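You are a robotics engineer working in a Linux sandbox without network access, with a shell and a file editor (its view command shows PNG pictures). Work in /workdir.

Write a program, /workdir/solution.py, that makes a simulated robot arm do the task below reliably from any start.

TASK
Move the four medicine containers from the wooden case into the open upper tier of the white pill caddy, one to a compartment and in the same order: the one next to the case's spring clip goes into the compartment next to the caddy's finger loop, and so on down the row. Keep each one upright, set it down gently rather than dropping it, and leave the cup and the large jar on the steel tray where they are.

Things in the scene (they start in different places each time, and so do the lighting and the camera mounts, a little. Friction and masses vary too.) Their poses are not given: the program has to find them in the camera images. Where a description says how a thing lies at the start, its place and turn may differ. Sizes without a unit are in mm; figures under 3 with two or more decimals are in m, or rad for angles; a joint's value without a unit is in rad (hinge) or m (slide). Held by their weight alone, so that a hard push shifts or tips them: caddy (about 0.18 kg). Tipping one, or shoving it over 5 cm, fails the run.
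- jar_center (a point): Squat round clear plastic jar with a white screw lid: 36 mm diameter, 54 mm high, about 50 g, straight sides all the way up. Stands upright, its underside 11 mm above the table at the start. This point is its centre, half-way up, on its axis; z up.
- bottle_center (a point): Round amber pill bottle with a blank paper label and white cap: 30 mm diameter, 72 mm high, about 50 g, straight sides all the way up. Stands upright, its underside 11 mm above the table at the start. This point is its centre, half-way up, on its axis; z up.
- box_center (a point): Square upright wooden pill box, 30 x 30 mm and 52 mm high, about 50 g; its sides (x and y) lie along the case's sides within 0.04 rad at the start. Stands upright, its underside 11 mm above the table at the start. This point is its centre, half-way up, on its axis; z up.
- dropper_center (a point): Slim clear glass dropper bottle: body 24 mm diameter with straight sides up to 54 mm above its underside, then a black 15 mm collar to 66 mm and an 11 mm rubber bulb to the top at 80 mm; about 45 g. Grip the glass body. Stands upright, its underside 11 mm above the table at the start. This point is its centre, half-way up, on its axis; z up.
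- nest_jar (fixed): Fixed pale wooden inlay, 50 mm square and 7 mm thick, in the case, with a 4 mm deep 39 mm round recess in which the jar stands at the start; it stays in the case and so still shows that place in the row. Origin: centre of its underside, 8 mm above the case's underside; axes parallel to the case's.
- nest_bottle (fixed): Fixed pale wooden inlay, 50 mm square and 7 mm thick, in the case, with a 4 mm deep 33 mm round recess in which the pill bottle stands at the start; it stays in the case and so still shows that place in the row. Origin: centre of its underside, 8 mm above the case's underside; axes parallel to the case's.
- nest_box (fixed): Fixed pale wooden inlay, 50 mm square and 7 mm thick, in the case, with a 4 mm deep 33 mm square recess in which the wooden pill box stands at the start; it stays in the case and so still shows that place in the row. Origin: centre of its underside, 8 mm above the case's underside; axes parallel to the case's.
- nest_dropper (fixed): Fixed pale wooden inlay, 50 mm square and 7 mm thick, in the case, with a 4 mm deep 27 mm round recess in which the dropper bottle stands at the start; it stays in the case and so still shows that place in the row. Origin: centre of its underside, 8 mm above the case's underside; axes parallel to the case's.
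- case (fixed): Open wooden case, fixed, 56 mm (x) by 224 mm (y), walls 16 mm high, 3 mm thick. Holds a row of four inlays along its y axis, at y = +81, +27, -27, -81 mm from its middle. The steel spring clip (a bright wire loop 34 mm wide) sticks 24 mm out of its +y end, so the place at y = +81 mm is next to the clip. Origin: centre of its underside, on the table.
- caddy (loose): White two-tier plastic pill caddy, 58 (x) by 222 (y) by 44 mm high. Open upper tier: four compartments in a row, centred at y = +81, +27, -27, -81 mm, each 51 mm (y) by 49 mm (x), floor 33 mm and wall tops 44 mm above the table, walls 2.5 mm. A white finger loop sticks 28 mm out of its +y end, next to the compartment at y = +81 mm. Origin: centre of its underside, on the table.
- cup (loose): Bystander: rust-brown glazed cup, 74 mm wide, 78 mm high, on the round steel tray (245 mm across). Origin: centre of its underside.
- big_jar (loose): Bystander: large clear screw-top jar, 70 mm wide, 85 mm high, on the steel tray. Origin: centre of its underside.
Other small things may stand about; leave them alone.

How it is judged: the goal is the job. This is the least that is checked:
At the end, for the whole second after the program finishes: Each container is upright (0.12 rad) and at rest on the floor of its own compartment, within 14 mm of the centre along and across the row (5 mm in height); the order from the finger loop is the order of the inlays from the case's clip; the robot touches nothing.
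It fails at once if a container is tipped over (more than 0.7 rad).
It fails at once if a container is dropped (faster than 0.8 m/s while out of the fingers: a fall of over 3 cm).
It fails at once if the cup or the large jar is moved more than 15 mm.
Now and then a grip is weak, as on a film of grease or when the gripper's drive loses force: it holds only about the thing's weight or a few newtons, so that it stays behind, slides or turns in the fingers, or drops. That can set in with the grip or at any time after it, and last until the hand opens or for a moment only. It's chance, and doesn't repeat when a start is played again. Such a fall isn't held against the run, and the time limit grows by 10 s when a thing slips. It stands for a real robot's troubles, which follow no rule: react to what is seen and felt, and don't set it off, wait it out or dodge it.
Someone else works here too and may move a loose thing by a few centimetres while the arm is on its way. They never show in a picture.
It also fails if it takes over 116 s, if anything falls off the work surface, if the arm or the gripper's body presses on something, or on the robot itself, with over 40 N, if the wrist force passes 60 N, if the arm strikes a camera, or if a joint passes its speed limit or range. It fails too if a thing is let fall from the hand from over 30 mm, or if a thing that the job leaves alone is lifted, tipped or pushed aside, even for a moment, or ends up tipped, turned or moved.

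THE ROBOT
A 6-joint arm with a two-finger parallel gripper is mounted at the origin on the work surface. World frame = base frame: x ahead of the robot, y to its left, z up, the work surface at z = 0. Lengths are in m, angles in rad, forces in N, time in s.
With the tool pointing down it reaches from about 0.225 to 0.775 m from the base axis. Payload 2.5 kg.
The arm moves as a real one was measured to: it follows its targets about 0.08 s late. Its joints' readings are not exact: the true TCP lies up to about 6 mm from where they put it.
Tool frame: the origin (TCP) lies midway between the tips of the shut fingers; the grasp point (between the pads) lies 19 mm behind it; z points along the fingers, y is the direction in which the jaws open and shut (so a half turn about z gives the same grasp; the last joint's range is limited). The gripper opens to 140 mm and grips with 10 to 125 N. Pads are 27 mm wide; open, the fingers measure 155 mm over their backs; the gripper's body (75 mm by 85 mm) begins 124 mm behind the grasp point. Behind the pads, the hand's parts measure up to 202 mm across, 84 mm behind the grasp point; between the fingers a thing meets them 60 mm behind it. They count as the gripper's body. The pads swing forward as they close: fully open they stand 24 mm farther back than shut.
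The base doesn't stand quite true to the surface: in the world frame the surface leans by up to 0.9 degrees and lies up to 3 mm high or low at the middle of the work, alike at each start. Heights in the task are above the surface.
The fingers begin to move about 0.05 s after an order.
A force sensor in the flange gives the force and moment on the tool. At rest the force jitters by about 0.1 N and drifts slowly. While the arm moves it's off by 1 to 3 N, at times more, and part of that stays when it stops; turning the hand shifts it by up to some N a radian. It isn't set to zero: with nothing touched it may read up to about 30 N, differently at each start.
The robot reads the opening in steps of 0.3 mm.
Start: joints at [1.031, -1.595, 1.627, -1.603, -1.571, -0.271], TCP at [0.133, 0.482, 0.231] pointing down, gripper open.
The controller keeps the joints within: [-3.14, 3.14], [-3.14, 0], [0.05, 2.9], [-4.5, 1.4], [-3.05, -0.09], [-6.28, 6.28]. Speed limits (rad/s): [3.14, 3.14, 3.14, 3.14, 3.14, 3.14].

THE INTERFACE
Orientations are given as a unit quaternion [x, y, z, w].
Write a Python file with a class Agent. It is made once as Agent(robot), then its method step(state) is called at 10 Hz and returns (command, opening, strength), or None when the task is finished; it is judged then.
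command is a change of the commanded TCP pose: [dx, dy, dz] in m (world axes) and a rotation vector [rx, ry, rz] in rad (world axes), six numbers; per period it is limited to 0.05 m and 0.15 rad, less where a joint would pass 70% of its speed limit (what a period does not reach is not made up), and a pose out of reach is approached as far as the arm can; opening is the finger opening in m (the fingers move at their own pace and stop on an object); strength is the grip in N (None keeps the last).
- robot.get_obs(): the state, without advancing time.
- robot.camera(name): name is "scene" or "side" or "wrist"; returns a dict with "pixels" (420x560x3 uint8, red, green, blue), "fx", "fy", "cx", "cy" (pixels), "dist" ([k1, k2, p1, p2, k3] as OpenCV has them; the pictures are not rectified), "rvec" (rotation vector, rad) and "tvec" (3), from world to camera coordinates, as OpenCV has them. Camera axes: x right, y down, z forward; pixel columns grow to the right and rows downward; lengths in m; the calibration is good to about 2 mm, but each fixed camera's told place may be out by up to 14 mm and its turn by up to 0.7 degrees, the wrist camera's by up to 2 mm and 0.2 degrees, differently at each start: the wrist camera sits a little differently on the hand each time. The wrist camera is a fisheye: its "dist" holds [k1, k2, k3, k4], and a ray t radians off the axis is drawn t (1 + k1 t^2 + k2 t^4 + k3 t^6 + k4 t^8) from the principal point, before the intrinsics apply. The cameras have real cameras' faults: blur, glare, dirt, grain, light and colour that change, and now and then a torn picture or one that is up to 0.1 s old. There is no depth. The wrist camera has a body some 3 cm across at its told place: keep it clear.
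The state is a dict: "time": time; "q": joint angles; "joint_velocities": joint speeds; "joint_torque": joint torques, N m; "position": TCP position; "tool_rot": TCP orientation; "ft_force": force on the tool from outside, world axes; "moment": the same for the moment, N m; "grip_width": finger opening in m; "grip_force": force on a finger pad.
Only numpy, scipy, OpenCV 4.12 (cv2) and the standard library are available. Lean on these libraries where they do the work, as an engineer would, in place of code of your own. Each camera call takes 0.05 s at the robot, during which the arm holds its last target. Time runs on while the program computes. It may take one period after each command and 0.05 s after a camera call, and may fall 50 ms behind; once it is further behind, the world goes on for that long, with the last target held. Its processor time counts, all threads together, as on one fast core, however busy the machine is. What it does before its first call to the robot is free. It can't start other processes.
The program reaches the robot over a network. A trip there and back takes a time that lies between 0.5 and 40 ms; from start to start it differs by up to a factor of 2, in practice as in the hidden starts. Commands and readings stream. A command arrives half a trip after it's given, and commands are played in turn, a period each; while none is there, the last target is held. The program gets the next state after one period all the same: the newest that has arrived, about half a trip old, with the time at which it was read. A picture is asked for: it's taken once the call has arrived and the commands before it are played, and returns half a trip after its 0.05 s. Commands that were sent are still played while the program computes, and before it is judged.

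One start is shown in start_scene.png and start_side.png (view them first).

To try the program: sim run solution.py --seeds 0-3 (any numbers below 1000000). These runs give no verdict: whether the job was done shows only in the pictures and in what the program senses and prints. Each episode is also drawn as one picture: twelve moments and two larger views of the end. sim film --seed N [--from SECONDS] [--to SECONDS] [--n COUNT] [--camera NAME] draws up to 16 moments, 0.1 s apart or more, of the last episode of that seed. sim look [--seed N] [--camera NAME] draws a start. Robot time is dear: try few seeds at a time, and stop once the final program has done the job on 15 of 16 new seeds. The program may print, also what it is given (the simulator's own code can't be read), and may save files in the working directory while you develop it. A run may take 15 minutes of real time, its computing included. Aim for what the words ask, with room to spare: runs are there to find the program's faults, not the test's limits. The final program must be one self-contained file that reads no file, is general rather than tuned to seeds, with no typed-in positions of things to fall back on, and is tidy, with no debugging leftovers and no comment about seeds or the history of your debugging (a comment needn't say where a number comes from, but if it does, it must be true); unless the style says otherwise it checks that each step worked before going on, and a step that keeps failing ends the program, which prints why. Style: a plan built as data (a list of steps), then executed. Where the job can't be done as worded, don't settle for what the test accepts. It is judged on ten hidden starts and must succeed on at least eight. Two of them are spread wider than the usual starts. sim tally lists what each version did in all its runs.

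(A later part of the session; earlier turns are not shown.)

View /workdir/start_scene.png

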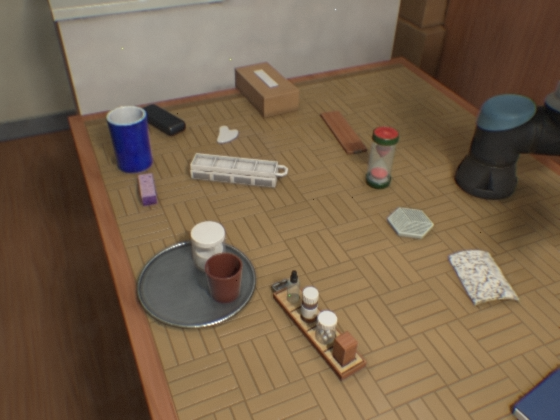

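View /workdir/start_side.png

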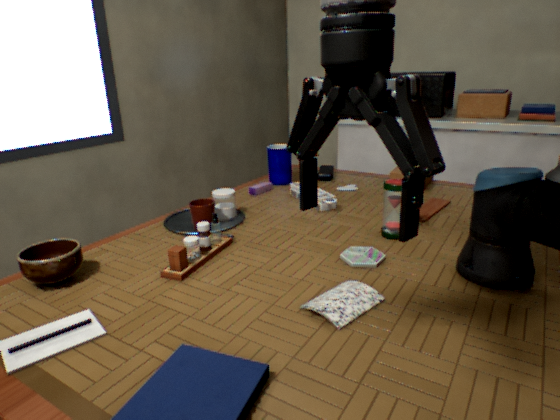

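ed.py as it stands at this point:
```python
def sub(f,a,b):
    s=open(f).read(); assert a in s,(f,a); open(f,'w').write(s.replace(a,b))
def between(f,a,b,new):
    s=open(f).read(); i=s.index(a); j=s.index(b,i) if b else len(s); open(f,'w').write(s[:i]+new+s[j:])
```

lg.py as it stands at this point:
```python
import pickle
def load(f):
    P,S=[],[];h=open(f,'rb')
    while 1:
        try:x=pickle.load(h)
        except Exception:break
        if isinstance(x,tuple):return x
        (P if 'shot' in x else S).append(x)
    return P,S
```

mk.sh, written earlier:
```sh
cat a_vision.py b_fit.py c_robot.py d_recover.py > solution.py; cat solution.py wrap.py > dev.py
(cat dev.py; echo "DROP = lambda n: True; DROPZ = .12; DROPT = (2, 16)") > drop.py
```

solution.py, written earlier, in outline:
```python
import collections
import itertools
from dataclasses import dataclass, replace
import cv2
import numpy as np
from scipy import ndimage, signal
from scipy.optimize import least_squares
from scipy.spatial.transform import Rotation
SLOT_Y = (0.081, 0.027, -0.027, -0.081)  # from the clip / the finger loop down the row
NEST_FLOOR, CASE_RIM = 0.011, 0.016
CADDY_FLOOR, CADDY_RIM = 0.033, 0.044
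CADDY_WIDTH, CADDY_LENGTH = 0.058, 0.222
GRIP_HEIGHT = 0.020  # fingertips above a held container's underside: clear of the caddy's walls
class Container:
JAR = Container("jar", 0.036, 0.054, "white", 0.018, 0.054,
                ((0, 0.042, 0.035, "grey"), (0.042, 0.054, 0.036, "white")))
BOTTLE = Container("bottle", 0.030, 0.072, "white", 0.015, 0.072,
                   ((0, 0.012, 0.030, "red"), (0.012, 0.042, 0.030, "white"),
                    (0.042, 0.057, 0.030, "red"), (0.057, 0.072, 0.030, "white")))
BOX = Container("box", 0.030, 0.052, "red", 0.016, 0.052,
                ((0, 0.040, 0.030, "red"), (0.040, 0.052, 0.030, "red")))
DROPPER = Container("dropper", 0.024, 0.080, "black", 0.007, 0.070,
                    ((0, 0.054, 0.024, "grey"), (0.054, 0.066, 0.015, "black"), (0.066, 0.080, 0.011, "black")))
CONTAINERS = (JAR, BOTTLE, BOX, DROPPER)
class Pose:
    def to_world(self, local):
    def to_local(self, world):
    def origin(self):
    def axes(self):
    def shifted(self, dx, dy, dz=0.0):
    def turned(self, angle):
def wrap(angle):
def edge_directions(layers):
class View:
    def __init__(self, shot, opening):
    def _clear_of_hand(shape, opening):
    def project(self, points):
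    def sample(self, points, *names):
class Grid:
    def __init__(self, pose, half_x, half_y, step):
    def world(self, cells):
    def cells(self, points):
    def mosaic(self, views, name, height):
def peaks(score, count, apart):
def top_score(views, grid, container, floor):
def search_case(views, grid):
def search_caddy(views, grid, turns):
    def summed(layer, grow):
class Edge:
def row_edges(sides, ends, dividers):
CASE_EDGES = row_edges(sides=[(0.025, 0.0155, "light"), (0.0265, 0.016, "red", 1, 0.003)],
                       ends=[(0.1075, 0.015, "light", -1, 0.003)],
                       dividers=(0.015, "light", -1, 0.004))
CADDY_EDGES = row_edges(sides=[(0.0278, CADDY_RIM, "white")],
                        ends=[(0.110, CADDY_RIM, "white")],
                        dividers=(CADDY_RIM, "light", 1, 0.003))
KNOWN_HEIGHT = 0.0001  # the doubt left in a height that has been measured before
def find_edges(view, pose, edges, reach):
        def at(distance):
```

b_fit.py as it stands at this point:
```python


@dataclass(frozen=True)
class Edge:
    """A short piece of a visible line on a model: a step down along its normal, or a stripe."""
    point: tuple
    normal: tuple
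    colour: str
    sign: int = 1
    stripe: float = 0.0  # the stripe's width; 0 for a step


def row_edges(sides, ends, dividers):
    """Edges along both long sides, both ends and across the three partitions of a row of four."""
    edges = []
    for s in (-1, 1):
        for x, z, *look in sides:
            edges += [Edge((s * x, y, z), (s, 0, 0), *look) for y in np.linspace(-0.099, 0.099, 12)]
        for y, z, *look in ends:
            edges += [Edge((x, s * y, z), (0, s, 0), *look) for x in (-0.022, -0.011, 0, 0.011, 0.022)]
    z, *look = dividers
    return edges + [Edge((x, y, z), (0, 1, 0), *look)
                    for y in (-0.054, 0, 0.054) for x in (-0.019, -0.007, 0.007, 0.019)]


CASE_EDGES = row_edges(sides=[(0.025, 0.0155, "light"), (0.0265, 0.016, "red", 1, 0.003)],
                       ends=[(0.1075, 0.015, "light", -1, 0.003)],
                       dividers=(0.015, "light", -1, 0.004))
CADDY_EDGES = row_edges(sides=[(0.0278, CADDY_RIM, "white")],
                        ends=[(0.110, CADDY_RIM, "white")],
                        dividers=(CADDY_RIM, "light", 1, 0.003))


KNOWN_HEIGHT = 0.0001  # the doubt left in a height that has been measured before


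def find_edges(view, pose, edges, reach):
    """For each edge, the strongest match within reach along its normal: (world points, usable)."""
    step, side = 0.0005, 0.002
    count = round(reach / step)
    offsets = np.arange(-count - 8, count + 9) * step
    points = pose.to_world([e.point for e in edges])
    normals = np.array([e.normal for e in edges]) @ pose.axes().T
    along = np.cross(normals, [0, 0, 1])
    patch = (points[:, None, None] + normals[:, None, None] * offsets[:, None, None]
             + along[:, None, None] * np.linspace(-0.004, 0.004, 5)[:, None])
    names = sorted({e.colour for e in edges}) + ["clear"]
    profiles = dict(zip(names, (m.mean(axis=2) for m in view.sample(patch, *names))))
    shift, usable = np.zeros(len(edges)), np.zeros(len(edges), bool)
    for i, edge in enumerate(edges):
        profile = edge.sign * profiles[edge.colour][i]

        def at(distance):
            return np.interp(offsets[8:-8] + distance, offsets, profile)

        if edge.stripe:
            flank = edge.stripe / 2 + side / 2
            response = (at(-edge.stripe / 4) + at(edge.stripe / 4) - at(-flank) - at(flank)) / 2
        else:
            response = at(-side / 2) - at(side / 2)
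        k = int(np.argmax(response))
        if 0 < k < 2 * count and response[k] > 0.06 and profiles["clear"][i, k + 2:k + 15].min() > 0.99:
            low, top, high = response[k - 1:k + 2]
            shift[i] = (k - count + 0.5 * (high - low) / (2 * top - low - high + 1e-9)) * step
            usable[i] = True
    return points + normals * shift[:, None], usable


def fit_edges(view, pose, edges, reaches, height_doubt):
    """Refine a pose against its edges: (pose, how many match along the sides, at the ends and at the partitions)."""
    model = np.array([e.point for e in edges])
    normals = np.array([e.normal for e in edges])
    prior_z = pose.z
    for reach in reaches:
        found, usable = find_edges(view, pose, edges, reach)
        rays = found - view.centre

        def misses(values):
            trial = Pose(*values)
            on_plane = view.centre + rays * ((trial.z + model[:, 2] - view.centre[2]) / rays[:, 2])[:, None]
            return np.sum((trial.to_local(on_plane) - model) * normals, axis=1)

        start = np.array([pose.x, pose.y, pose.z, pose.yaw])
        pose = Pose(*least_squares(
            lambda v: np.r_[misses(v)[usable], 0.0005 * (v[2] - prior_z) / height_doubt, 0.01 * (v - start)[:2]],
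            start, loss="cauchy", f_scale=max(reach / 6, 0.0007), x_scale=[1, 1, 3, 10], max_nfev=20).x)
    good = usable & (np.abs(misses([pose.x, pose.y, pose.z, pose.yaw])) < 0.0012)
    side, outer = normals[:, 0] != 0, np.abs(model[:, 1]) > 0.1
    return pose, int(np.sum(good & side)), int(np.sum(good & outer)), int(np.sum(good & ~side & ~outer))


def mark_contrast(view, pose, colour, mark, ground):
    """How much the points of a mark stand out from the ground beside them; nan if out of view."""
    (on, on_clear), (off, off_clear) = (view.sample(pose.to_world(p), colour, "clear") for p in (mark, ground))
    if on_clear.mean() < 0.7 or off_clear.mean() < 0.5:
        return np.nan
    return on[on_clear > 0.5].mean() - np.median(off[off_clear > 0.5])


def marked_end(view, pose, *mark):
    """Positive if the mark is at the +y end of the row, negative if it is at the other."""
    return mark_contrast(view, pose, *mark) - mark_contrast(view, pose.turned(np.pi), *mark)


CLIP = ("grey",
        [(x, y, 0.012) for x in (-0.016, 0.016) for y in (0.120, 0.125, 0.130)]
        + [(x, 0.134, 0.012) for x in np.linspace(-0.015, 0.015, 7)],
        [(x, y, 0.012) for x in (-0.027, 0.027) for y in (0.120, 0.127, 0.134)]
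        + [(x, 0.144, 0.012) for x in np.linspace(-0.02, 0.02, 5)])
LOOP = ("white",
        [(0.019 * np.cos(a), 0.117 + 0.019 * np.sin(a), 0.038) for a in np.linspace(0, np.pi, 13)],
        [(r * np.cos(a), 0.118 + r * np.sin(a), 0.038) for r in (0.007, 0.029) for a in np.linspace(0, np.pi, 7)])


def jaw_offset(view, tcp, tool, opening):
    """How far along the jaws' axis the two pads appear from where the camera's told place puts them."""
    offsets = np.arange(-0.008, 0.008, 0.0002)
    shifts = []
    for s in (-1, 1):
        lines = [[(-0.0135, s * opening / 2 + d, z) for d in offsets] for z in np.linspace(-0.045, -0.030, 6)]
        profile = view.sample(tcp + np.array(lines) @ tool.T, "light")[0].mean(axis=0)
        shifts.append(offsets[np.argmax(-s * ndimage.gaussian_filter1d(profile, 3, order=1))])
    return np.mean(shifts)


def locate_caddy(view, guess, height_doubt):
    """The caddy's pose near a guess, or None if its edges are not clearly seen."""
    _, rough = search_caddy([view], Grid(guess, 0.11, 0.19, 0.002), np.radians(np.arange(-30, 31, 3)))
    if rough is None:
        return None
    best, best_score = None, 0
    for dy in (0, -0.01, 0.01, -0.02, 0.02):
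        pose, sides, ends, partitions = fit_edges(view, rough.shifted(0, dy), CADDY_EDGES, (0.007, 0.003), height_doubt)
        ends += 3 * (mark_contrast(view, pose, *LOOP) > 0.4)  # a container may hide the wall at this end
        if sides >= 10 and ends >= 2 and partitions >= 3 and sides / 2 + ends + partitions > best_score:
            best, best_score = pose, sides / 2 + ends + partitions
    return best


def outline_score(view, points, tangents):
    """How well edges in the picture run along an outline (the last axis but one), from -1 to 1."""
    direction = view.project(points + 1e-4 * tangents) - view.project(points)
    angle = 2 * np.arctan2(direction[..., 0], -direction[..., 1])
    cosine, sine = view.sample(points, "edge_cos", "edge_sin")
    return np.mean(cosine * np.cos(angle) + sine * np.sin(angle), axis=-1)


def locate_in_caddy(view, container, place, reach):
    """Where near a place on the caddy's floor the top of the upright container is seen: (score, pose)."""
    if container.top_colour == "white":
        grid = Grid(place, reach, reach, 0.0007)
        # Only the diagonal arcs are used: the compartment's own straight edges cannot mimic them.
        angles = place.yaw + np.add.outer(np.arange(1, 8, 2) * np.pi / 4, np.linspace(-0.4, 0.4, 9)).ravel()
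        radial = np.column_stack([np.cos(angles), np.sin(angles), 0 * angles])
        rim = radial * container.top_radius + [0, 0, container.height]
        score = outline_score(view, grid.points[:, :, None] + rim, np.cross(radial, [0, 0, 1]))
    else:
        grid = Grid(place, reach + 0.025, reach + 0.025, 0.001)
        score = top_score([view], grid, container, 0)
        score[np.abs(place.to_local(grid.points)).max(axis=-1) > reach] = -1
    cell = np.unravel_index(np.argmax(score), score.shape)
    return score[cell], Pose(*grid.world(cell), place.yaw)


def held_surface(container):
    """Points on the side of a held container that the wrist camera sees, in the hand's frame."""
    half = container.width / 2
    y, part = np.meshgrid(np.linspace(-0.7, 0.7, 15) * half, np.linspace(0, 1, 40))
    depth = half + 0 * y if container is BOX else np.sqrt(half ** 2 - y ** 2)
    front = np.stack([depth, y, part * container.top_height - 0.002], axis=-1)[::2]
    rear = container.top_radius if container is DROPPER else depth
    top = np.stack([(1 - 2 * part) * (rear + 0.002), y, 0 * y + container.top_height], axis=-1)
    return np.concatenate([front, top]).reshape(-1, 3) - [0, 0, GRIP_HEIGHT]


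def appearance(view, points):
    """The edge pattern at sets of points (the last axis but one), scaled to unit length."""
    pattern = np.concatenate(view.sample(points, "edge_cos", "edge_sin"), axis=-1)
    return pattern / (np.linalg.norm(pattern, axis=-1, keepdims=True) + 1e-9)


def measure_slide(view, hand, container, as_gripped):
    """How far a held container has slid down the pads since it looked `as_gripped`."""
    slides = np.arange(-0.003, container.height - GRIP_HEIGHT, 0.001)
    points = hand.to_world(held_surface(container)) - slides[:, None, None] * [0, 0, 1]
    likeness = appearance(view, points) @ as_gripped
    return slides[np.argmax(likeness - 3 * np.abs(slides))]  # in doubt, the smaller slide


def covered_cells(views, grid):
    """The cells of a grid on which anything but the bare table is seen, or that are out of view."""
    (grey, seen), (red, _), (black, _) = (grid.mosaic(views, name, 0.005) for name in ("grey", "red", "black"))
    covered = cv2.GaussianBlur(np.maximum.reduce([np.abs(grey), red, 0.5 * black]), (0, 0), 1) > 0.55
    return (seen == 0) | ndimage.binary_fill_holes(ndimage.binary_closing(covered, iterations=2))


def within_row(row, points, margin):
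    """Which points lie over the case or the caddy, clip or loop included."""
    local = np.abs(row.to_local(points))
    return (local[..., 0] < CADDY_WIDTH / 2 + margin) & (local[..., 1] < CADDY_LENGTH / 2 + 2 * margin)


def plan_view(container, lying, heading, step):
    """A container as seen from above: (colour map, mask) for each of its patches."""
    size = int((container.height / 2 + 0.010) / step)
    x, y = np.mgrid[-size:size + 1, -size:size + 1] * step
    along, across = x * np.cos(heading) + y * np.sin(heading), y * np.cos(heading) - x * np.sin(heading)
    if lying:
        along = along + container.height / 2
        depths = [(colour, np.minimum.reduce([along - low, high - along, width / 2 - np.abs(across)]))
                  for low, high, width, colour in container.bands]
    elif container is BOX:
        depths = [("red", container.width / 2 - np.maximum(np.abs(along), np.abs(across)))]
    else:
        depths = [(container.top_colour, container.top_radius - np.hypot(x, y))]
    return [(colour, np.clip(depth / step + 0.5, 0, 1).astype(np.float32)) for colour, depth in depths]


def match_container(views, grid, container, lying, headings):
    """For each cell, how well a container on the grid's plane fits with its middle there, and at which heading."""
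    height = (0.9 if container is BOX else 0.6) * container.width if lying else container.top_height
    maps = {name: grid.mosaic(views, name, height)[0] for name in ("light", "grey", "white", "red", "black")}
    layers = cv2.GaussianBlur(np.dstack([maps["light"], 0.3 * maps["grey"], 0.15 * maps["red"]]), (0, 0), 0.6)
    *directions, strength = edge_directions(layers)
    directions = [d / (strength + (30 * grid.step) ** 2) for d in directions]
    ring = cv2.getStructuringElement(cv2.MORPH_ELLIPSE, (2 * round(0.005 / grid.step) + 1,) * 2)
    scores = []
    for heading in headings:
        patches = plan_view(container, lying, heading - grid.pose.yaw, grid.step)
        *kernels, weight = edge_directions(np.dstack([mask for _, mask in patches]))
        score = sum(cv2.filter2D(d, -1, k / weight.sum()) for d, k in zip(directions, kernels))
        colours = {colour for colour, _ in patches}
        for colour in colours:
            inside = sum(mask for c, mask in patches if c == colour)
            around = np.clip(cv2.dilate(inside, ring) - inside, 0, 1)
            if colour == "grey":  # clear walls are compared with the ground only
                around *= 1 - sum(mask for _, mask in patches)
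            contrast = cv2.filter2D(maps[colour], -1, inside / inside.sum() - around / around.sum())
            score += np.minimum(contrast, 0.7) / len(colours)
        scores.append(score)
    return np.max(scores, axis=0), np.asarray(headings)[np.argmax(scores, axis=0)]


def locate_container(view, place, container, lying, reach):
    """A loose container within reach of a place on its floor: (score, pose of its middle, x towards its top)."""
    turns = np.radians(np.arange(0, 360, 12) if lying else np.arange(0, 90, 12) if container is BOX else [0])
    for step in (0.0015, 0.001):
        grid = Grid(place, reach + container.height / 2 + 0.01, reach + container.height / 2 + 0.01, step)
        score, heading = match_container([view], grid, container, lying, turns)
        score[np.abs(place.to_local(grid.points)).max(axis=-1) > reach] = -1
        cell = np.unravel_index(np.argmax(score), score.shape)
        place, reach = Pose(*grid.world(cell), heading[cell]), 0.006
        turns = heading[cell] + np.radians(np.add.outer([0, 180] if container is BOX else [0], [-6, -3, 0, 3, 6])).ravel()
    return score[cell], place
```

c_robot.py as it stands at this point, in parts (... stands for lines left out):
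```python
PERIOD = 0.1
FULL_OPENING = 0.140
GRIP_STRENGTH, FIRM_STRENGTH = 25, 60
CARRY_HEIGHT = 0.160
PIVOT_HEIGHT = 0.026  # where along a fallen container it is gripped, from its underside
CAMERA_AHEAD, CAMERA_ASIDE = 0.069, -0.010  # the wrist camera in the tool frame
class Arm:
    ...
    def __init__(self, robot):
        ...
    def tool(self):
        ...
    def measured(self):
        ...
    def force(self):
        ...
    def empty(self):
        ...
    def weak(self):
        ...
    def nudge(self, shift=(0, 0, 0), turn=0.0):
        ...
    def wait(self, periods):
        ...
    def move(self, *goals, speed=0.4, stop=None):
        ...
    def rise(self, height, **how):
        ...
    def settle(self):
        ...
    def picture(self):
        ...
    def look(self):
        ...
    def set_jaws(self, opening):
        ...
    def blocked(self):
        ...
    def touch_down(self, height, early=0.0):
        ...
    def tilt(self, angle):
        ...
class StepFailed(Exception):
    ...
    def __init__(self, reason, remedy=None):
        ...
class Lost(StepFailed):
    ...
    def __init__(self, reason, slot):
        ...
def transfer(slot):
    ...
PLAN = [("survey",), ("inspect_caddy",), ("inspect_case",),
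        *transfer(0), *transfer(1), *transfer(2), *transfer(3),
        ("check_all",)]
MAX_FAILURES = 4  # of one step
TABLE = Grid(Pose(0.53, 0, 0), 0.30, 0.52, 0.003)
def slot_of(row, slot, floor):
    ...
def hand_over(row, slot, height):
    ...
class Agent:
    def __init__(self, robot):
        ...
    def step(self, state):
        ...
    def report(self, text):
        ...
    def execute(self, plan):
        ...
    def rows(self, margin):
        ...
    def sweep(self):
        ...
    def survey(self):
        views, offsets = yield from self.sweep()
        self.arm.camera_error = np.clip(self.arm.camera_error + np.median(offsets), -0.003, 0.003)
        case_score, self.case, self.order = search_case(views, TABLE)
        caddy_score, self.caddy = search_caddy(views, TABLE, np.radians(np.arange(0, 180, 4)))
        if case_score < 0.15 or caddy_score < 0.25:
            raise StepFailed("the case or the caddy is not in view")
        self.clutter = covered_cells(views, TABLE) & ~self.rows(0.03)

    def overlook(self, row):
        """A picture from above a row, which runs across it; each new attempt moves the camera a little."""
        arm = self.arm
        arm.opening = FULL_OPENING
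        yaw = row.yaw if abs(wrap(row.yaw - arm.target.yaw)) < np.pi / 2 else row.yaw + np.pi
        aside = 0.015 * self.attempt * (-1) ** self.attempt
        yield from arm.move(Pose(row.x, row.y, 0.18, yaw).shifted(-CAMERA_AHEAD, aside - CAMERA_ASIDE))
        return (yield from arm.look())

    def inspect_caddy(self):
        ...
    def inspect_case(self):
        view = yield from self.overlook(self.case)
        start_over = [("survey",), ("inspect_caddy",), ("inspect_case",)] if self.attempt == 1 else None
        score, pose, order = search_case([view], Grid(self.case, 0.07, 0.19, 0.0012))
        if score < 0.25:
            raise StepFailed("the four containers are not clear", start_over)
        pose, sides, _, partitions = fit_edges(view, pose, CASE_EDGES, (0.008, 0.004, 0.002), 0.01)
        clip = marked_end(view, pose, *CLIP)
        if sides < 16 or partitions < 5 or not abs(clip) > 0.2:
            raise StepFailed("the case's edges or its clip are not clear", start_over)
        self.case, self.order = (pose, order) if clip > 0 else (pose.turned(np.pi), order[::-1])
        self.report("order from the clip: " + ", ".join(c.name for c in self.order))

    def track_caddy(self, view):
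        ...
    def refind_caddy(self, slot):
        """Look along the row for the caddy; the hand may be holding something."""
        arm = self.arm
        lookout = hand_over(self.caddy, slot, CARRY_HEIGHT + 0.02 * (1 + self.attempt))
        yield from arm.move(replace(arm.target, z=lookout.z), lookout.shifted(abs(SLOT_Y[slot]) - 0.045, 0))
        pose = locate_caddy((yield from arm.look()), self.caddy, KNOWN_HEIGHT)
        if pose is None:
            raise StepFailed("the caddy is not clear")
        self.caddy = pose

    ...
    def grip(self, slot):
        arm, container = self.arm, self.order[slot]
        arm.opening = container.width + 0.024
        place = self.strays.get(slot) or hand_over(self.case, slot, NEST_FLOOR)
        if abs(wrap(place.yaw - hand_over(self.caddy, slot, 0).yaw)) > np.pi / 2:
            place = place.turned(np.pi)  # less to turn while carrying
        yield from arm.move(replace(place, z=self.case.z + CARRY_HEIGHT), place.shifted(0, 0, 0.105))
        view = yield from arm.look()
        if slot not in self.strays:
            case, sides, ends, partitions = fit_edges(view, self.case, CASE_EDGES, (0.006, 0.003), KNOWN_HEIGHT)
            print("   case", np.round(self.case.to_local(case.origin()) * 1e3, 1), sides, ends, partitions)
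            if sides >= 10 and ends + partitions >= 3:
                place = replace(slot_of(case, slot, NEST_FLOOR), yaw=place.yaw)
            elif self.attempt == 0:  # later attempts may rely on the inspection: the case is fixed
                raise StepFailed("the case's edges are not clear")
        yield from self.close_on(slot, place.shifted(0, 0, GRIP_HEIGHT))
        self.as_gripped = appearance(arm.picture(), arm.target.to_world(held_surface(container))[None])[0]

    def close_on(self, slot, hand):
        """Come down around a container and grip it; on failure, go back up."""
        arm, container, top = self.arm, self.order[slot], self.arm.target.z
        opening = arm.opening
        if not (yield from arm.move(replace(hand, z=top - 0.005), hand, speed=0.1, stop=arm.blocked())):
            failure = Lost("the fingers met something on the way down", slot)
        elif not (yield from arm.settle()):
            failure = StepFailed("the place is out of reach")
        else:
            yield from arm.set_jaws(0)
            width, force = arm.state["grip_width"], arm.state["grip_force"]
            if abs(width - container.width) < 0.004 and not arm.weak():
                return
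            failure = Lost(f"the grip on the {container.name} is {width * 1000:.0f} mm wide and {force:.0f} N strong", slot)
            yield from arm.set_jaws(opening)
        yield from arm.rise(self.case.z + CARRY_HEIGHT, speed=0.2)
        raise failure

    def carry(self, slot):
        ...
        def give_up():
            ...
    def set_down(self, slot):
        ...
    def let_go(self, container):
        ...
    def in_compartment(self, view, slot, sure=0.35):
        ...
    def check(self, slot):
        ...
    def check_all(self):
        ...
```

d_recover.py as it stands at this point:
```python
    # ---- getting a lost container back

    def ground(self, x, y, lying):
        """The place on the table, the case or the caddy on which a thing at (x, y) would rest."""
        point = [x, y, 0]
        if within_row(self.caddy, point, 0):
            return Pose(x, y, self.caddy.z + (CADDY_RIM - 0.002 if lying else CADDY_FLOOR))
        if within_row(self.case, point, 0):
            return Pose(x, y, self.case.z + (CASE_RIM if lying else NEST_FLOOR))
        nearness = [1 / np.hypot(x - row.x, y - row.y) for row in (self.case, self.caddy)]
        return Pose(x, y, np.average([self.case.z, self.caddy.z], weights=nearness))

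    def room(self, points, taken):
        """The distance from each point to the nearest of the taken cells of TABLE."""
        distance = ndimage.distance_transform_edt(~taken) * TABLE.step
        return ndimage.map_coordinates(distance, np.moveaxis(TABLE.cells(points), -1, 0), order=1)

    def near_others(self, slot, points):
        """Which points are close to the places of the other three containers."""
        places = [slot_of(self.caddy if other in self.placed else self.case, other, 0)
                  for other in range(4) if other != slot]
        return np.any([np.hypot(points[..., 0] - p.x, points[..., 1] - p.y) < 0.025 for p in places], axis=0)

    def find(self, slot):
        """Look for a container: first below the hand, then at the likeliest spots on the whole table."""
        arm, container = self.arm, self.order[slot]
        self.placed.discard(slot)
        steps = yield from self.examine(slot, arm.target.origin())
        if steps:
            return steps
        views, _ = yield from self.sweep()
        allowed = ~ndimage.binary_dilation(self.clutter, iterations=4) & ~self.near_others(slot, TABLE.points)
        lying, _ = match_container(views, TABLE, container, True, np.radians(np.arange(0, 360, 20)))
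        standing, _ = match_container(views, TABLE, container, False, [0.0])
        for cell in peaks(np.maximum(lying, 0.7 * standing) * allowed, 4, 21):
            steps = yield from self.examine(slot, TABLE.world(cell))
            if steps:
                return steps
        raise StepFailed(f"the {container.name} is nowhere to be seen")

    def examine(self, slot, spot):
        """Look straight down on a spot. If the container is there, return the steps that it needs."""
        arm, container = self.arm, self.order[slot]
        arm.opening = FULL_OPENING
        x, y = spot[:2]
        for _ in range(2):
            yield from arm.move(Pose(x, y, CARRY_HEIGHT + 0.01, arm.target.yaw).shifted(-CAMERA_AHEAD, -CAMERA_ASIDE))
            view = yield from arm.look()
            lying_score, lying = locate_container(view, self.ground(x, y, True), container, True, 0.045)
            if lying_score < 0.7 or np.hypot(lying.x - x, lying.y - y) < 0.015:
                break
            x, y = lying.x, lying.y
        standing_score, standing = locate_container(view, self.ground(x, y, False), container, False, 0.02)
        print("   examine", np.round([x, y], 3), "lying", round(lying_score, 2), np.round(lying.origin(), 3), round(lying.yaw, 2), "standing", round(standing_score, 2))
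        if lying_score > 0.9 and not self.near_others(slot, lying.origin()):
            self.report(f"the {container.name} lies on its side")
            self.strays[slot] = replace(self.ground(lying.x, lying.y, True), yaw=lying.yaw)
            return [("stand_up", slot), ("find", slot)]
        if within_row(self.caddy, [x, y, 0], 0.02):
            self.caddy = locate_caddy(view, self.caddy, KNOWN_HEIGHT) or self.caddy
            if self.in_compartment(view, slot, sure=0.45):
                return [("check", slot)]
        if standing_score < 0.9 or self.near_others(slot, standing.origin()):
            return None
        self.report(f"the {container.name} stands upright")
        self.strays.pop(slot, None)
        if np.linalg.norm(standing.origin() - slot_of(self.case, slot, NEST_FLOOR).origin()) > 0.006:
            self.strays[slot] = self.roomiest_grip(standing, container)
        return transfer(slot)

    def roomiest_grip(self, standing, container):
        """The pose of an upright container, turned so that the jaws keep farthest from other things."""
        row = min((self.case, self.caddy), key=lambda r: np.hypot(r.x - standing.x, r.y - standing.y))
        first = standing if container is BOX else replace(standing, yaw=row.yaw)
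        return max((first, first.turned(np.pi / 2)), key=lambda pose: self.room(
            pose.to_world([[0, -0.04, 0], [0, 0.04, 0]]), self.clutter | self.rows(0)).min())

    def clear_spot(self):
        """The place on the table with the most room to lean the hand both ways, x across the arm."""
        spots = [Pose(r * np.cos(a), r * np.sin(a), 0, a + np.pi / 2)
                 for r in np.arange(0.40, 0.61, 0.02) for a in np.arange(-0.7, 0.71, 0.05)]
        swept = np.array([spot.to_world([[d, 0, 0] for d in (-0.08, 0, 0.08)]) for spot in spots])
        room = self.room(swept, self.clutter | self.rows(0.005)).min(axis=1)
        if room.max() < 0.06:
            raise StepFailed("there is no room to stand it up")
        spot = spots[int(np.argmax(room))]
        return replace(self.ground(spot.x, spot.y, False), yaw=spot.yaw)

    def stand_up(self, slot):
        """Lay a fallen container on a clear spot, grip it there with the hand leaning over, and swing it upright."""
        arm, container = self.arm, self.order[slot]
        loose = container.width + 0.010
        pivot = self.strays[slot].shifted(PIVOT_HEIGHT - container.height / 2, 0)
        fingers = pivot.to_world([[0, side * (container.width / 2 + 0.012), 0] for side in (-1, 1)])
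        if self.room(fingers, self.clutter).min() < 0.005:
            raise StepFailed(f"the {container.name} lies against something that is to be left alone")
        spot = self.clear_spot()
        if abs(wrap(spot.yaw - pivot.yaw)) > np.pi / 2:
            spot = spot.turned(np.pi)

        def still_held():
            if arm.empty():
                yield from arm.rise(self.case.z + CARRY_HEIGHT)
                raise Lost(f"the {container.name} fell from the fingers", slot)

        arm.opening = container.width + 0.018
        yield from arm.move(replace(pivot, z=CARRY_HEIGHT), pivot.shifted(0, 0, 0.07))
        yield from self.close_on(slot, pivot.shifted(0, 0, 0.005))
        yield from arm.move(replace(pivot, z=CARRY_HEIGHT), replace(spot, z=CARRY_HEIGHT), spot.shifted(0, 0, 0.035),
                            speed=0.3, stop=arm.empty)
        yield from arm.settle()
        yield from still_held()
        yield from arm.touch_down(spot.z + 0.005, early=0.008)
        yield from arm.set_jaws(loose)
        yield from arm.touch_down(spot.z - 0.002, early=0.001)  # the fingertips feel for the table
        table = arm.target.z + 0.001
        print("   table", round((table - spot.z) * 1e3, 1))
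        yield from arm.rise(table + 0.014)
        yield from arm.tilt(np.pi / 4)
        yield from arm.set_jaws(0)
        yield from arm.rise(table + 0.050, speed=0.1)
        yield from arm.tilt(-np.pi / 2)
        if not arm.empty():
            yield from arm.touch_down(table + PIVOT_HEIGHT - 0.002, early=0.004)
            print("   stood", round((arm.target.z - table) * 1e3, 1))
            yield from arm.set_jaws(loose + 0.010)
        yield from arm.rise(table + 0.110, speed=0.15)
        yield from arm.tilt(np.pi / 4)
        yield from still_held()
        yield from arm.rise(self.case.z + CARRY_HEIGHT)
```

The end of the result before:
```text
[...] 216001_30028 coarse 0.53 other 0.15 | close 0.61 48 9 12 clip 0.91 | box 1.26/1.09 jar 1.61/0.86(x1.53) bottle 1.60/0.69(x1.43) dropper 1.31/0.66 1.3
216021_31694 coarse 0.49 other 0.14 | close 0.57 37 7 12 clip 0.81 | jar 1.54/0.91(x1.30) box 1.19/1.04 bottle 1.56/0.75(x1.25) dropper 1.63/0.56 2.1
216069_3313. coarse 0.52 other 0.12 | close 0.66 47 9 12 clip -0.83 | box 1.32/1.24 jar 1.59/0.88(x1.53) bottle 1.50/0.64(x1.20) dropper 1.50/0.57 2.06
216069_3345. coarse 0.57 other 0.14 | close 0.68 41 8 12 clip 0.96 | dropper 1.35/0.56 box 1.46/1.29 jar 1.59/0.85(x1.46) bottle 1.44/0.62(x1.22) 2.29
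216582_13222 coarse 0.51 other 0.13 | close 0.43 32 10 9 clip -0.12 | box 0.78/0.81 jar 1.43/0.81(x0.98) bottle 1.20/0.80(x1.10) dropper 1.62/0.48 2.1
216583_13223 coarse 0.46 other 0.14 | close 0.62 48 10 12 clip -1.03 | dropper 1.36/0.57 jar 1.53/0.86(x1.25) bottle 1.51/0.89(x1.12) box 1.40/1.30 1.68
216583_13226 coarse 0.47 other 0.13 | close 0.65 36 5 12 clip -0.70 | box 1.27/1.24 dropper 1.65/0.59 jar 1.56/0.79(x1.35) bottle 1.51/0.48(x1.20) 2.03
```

```bash
cd /workdir; python3 - <<'E'
from ed import *
sub('b_fit.py','def locate_caddy','''def locate_case(view, guess):
    """The case near a guess, +y towards its clip, and the containers from the clip on; None if it is not clear."""
    score, rough, order = search_case([view], Grid(guess, 0.07, 0.19, 0.0012))
    if score < 0.2:
        return None
    pitch = SLOT_Y[0] - SLOT_Y[1]
    options = [(rough, order)]
    if order[0] is BOX:  # wood on wood is the weakest cue: the box may be at the other end
        options.append((rough.shifted(0, -pitch), order[1:] + order[:1]))
    if order[-1] is BOX:
        options.append((rough.shifted(0, pitch), order[-1:] + order[:-1]))
    best, best_score = None, 0
    for pose, row in options:
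        pose, sides, ends, partitions = fit_edges(view, pose, CASE_EDGES, (0.008, 0.004, 0.002), 0.01)
        clip = marked_end(view, pose, *CLIP)
        score = abs(clip) + (sides + ends + partitions) / 40
        print("   option", round(clip, 2), sides, ends, partitions)
        if sides >= 16 and partitions >= 5 and abs(clip) > 0.25 and score > best_score:
            best, best_score = (pose, row) if clip > 0 else (pose.turned(np.pi), row[::-1]), score
    return best


def locate_caddy''')
between('c_robot.py','        start_over =','        self.report("order','''        found = locate_case(view, self.case)
        if found is None:
            raise StepFailed("the case, its clip or its containers are not clear",
                             [("survey",), ("inspect_caddy",), ("inspect_case",)] if self.attempt == 1 else None)
        self.case, self.order = found
''')
sub('c_robot.py','case_score < 0.15','case_score < 0.12')
sub('c_robot.py','''            if abs(width - container.width) < 0.004 and not arm.weak():
                return
''','''            twin = {JAR: BOTTLE, BOTTLE: JAR}.get(container)  # these two look alike from above
            if twin and abs(width - twin.width) < 0.002 and not (self.strays or self.order.index(twin) < slot):
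                self.order = tuple({container: twin, twin: container}.get(c, c) for c in self.order)
            if abs(width - self.order[slot].width) < 0.004 and not arm.weak():
                return
''')
sub('c_robot.py','held_surface(container))[None])[0]','held_surface(self.order[slot]))[None])[0]')
sub('c_robot.py','''        arm, container = self.arm, self.order[slot]
        arm.opening = container.width + 0.024
''','''        arm = self.arm
        arm.opening = self.order[slot].width + 0.024
''')
open('b_fit.py','a').write('''

def wood_from_end_to_end(view, pose):
    """Whether the box's colour fills its whole length, as it does when it lies there and not when it stands."""
    points = [[(x, y, BOX.width) for y in np.linspace(-0.01, 0.01, 9)] for x in (-0.021, 0, 0.021)]
    first, middle, last = np.median(view.sample(pose.to_world(points), "red")[0], axis=1)
    return min(first, last) > 0.6 * middle > 0
''')
sub('d_recover.py','''        if lying_score > 0.9 and not''','''        fallen = lying_score > max(0.9, standing_score - 0.25) and (container is not BOX or wood_from_end_to_end(view, lying))
        if fallen and not''')
E
sh mk.sh; cat > t11.py <<'E'
from lg import load
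from solution import *
import glob
for f in sorted(glob.glob('log/*'))[1:]:
    P=load(f)[0]
    if len(P)<6: continue
    v=View(P[4]['shot'],.14);q,o=locate_case(v,Pose(**P[4]['case']))
    pl=slot_of(q,o.index(BOX),CASE_RIM);print([c.name for c in o],wood_from_end_to_end(v,locate_container(v,pl,BOX,True,.03)[1]))
E
python3 t11.py; sim run dev.py --seeds 24 | cut -c1-200;  sim run drop.py --seeds 27-30 | cut -c1-200
```

```text
   option 0.82 35 7 12
['jar', 'bottle', 'box', 'dropper'] False
   option 0.62 42 9 12
['jar', 'bottle', 'box', 'dropper'] False
   option 0.76 32 6 12
   option 0.1 32 6 4
['box', 'jar', 'dropper', 'bottle'] False
   option 0.82 42 8 12
['jar', 'box', 'bottle', 'dropper'] False
   option -0.63 39 7 12
   option 0.11 31 5 12
['box', 'dropper', 'bottle', 'jar'] False
   option -0.79 43 9 12
   option -0.01 34 6 12
['dropper', 'bottle', 'jar', 'box'] False
   option -0.77 38 7 12
   option 0.06 28 5 10
['bottle', 'jar', 'dropper', 'box'] False
   option 0.83 29 8 12
['jar', 'bottle', 'box', 'dropper'] False
   option 0.91 48 9 12
   option 0.05 36 6 11
['box', 'jar', 'bottle', 'dropper'] False
   option 0.81 37 7 12
['jar', 'box', 'bottle', 'dropper'] False
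   option -0.83 47 9 12
   option 0.04 35 5 12
['dropper', 'bottle', 'jar', 'box'] False
   option 0.96 41 8 12
['dropper', 'box', 'jar', 'bottle'] False
   option -0.12 32 10 9
   option -0.2 28 7 10
seed 24: ran (116.91 s, 9.75 s of it while the program computed)
  peaks (forces smoothed over 0.04 s; joint_speed as a share of its limit): {'wrist_N': 20.85, 'joint_speed': 0.55}; upsets: ['caddy was moved 35 mm at 5.2 s']
  printed:
    log/217406_25115.pkl
       option -0.71 43 7 12
       option -0.2 31 10 9
      7.4 s: order from the clip: box, dropper, bottle, jar
       case [-1.6  2.5 -0. ] 21 5 6
       track [ 5.8 -0.4  0. ] 20 5 11
       track [ 0.9  0.7 -0. ] 16 0 4
       touch -1.0 slide 0.0 grip 26 t 16.2083
       in box 0.25 [ 3. -7.  0.]
       in box 0.29 [ 3. -7.  0.]
       in box 0.25 [ 4. -6.  0.]
     18.0 s: check 0 failed: the box is not seen in its compartment
       examine [0.439 0.144] lying 0.66 [0.44  0.111 0.05 ] 3.56 standing 0.8
       in box 0.16 [6. 5. 0.]
       examine [0.446 0.141] lying 1.2 [0.449 0.134 0.05 ] 5.24 standing 1.6
       in box 0.73 [1. 3. 0.]
       in box 0.83 [1. 3. 0.]
     26.7 s: the box stands in compartment 1
       case [-2.7  1.6 -0. ] 22 5 10
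       track [ 2.9 -3.2 -0. ] 14 5 0
       track [ 0.7 -0.3  0. ] 12 5 2
       touch 0.0 slide 0.0 grip 27 t 35.6
       in dropper 0.88 [-1.  0.  0.]
     36.9 s: the dropper stands in compartment 2
       case [-2.5 -4.7  0. ] 26 9 9
       track [-3.   4.2 -0. ] 14 5 8
       track [ 0.2 -0.2 -0. ] 9 3 4
       touch 1.0 slide 0.0 grip 26 t 46.6583
       in bottle 0.46 [-2.8  4.9  0. ]
     48.0 s: the bottle stands in compartment 3
       case [-2.6 -5.5 -0. ] 19 5 11
       track [-1.3 -0.5 -0. ] 20 1 9
       track [ 0.6  0.  -0. ] 14 0 8
       touch 3.0 slide 0.0 grip 26 t 57.1167
       in jar 0.21 [7.  9.8 0. ]
       in jar 0.21 [-4.9  7.   0. ]
       in jar 0.21 [-1.4  1.4  0. ]
     58.9 s: check 3 failed: the jar is not seen in its compartment
       examine [0.358 0.282] lying 0.92 [0.355 0.292 0.05 ] 3.72 standing 0.74
     59.7 s: the jar lies on its side
     64.6 s: stand_up 3 failed: the jar fell from the fingers
       examine [0.357 0.28 ] lying 0.72 [0.35  0.289 0.05 ] 0.52 standing 0.71
       in jar 0.18 [-9.8  6.3  0. ]
       examine [ 0.562 -0.15 ] lying 0.92 [ 0.551 -0.149  0.022] 1.62 standing 0.87
     74.0 s: the jar lies on its side
     79.7 s: stand_up 3 failed: the grip on the jar is 0 mm wide and 0 N strong
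       examine [ 0.551 -0.149] lying 0.84 [ 0.545 -0.149  0.022] 1.62 standing 0.81
       examine [ 0.551 -0.006] lying 0.87 [0.557 0.    0.022] 1.62 standing 0.77
       examine [ 0.562 -0.15 ] lying 0.9 [ 0.563 -0.149  0.022] 1.62 standing 0.88
       examine [ 0.562 -0.114] lying 0.87 [ 0.562 -0.114  0.022] 1.62 standing 0.75
       examine [0.359 0.246] lying 0.67 [0.35 0.28 0.05] 2.15 standing 0.54
       in jar 0.31 [-1.4 -7.   0. ]
     93.5 s: find 3 failed: the jar is nowhere to be seen
       examine [0.29  0.256] lying 0.24 [0.302 0.279 0.007] 0.16 standing 0.18
       examine [0.362 0.231] lying 0.59 [0.384 0.241 0.049] 0.58 standing 0.57
       in jar 0.14 [-8.4  9.8  0. ]
       examine [ 0.554 -0.006] lying 0.93 [ 0.554 -0.004  0.022] 3.19 standing 0.78
    103.7 s: the jar lies on its side
    110.3 s: stand_up 3 failed: the grip on the jar is 0 mm wide and 0 N strong
       examine [ 0.555 -0.003] lying 0.95 [ 0.551 -0.009  0.022] 3.19 standing 0.79
    111.0 s: the jar lies on its side
    115.6 s: stand_up 3 failed: the grip on the jar is 0 mm wide and 0 N strong
    115.6 s: giving up, as this step keeps failing
seed 24 drawn, picture: /workdir/pics/film_28_24.png
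1 run
seed 27: stopped at 136.01 s: out of time (136.01 s, 5.68 s of it while the program computed)
  peaks (forces smoothed over 0.04 s; joint_speed as a share of its limit): {'wrist_N': 36.07, 'joint_speed': 0.47}; upsets: ['caddy was moved 32 mm at 5.3 s']
  printed:
    log/217726_28509.pkl
       option -0.81 33 7 12
      7.7 s: order from the clip: bottle, jar, box, dropper
       case [ 1.7  0.6 -0. ] 37 7 12
       STAGED DROP 13.7833 [0.647 0.144 0.164]
       track [ 1.8  0.1 -0. ] 20 5 12
     15.4 s: set_down 0 failed: the bottle fell from the fingers
       examine [0.65  0.175] lying 0.63 [0.657 0.211 0.046] 1.31 standing 0.69
       in bottle 0.29 [ 5.6 -3.5  0. ]
       examine [0.671 0.267] lying 1.45 [0.671 0.264 0.004] 1.31 standing 1.2
     24.9 s: the bottle lies on its side
       table 1.0
       stood 25.0
       examine [ 0.459 -0.023] lying 0.57 [ 0.467 -0.013  0.003] 1.1 standing 1.6
     46.9 s: the bottle stands upright
       track [-1.6 -0.   0. ] 20 5 9
       track [ 0.7 -0.3 -0. ] 16 0 7
       touch -2.0 slide 1.0 grip 25 t 55.6667
       in bottle 0.72 [ 0.7 -1.4  0. ]
     57.0 s: the bottle stands in compartment 1
       case [1.2 0.3 0. ] 35 10 10
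       track [-2.   0.2 -0. ] 14 5 8
       track [ 0.8 -0.5 -0. ] 12 5 4
       touch -0.0 slide 1.0 grip 26 t 66.225
       in jar 0.72 [-0.  -0.7  0. ]
     67.5 s: the jar stands in compartment 2
       case [0.2 1.8 0.1] 37 9 12
       STAGED DROP 73.075 [ 0.519 -0.121  0.164]
     74.5 s: carry 2 failed: the grip on the box gave way
       examine [0.538 0.105] lying 0.42 [0.566 0.1   0.003] 1.57 standing 0.38
       examine [ 0.596 -0.054] lying 1.15 [ 0.593 -0.056  0.003] 6.02 standing 0.88
     80.5 s: the box lies on its side
     84.6 s: stand_up 2 failed: the box fell from the fingers
       examine [ 0.593 -0.056] lying 1.33 [ 0.593 -0.054  0.003] 6.02 standing 0.99
     85.3 s: the box lies on its side
       table 1.0
       stood 26.0
       examine [ 0.459 -0.023] lying 0.96 [ 0.455 -0.025  0.003] 3.14 standing 1.37
    106.2 s: the box stands upright
       track [-2.6  2.2 -0. ] 13 4 8
       track [-0.1 -0.7 -0. ] 10 4 3
       touch -1.0 slide 2.0 grip 26 t 115.8667
       in box 0.95 [-1.  2.  0.]
    117.2 s: the box stands in compartment 3
       case [-0.4  1.4  0.1] 34 10 12
    124.2 s: carry 3 failed: the grip on the dropper gave way
       examine [ 0.458 -0.288] lying 0.55 [ 0.454 -0.301  0.019] 3.61 standing 1.64
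    124.9 s: the dropper stands upright
       case [-0.5  1.5  0.1] 33 10 12
       track [-1.2  0.6 -0. ] 20 2 11
       track [ 0.3 -0.5 -0. ] 13 0 7
       touch 1.0 slide 0.0 grip 26 t 133.75
       in dropper 0.86 [-0.  2.  0.]
    135.1 s: the dropper stands in compartment 4
seed 28: stopped at 25.00 s: the force at the wrist passed 60 N (25.0 s, 2.53 s of it while the program computed)
  peaks (forces smoothed over 0.04 s; joint_speed as a share of its limit): {'wrist_N': 60.13, 'joint_speed': 0.45}
  printed:
    log/217726_28510.pkl
       option -0.65 44 6 12
       option 0.03 33 6 12
      6.5 s: order from the clip: box, dropper, bottle, jar
       case [ 4.6 -0.2 -0. ] 35 3 12
       STAGED DROP 12.35 [ 0.561 -0.238  0.161]
       track [ 3.8  0.  -0. ] 20 5 12
     13.9 s: set_down 0 failed: the box fell from the fingers
       examine [ 0.542 -0.292] lying 0.49 [ 0.538 -0.294  0.043] 1.31 standing 0.62
       in box -0.5 [11. 11.  0.]
       examine [ 0.461 -0.222] lying 1.09 [ 0.461 -0.22   0.002] 5.03 standing 0.94
     22.1 s: the box stands upright
seed 29: stopped at 19.94 s: the force at the wrist passed 60 N (19.94 s, 1.34 s of it while the program computed)
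  peaks (forces smoothed over 0.04 s; joint_speed as a share of its limit): {'wrist_N': 62.12, 'joint_speed': 0.44}
  printed:
    log/217727_28512.pkl
       option 0.93 36 7 12
       option 0.08 28 5 12
      7.3 s: order from the clip: dropper, jar, bottle, box
       case [ 3.2 -1.4  0. ] 36 9 12
     14.4 s: carry 0 failed: the grip on the dropper gave way
       examine [0.584 0.228] lying 0.93 [0.587 0.227 0.008] 4.92 standing 0.82
     16.4 s: the dropper lies on its side
seed 30: stopped at 136.01 s: out of time (136.01 s, 5.77 s of it while the program computed)
  peaks (forces smoothed over 0.04 s; joint_speed as a share of its limit): {'wrist_N': 41.21, 'joint_speed': 0.56}
  printed:
    log/217726_28514.pkl
       option -0.86 31 8 12
      6.9 s: order from the clip: bottle, box, jar, dropper
       case [ 0.6 -0.  -0. ] 27 5 4
       STAGED DROP 12.3833 [ 0.53  -0.002  0.162]
     13.8 s: carry 0 failed: the grip on the bottle gave way
       examine [ 0.6   -0.217] lying 0.47 [ 0.575 -0.221  0.044] 5.45 standing 0.61
       in bottle 0.3 [4.9 1.4 0. ]
       examine [ 0.584 -0.114] lying 1.41 [ 0.587 -0.114  0.004] 5.13 standing 1.11
     21.9 s: the bottle lies on its side
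       table -0.0
     40.5 s: stand_up 0 failed: the bottle fell from the fingers
       examine [ 0.376 -0.137] lying 1.42 [ 0.375 -0.147  0.004] 4.35 standing 1.08
     41.2 s: the bottle lies on its side
       table -0.0
       stood 19.0
       examine [ 0.376 -0.137] lying 0.59 [ 0.372 -0.146  0.004] 4.08 standing 1.62
     62.2 s: the bottle stands upright
       track [-0.6  0.  -0. ] 20 5 12
       track [ 0.4 -0.6 -0. ] 16 0 8
       touch -2.0 slide 1.0 grip 25 t 71.55
       in bottle 0.69 [-0.7 -3.5  0. ]
     72.8 s: the bottle stands in compartment 1
       case [-0.5 -0.7  0. ] 33 5 10
       STAGED DROP 77.6083 [0.494 0.141 0.16 ]
     79.0 s: carry 1 failed: the grip on the box gave way
       examine [ 0.544 -0.08 ] lying 0.46 [ 0.564 -0.126  0.004] 2.25 standing 0.37
       examine [0.476 0.003] lying 1.4 [0.476 0.005 0.006] 3.19 standing 1.15
     88.7 s: the box lies on its side
       table -0.0
       stood 21.0
       examine [ 0.376 -0.137] lying 0.99 [ 0.378 -0.14   0.004] 4.35 standing 1.42
    112.1 s: the box stands upright
       track [-1.5  0.4 -0. ] 14 5 8
       track [ 0.5 -0.4 -0. ] 12 5 4
       touch -2.0 slide 1.0 grip 26 t 121.4833
       in box 1.05 [-1. -2.  0.]
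    122.8 s: the box stands in compartment 2
       case [-1.  -2.1 -0. ] 31 10 10
       track [-2.7  0.3 -0. ] 12 5 8
       track [ 0.4 -1.1 -0. ] 11 5 4
       touch 2.0 slide 0.0 grip 26 t 132.55
       in jar 0.58 [-1.4  2.1  0. ]
    133.8 s: the jar stands in compartment 3
       case [-2.9 -3.1 -0. ] 21 5 12
seed 27 drawn, picture: /workdir/pics/film_32_27.png
seed 28 drawn, picture: /workdir/pics/film_32_28.png
seed 29 drawn, picture: /workdir/pics/film_32_29.png
seed 30 drawn, picture: /workdir/pics/film_32_30.png
4 run
Traceback (most recent call last):
  File "/workdir/t11.py", line 7, in <module>
    v=View(P[4]['shot'],.14);q,o=locate_case(v,Pose(**P[4]['case']))
                             ^^^
TypeError: cannot unpack non-iterable NoneType object
```

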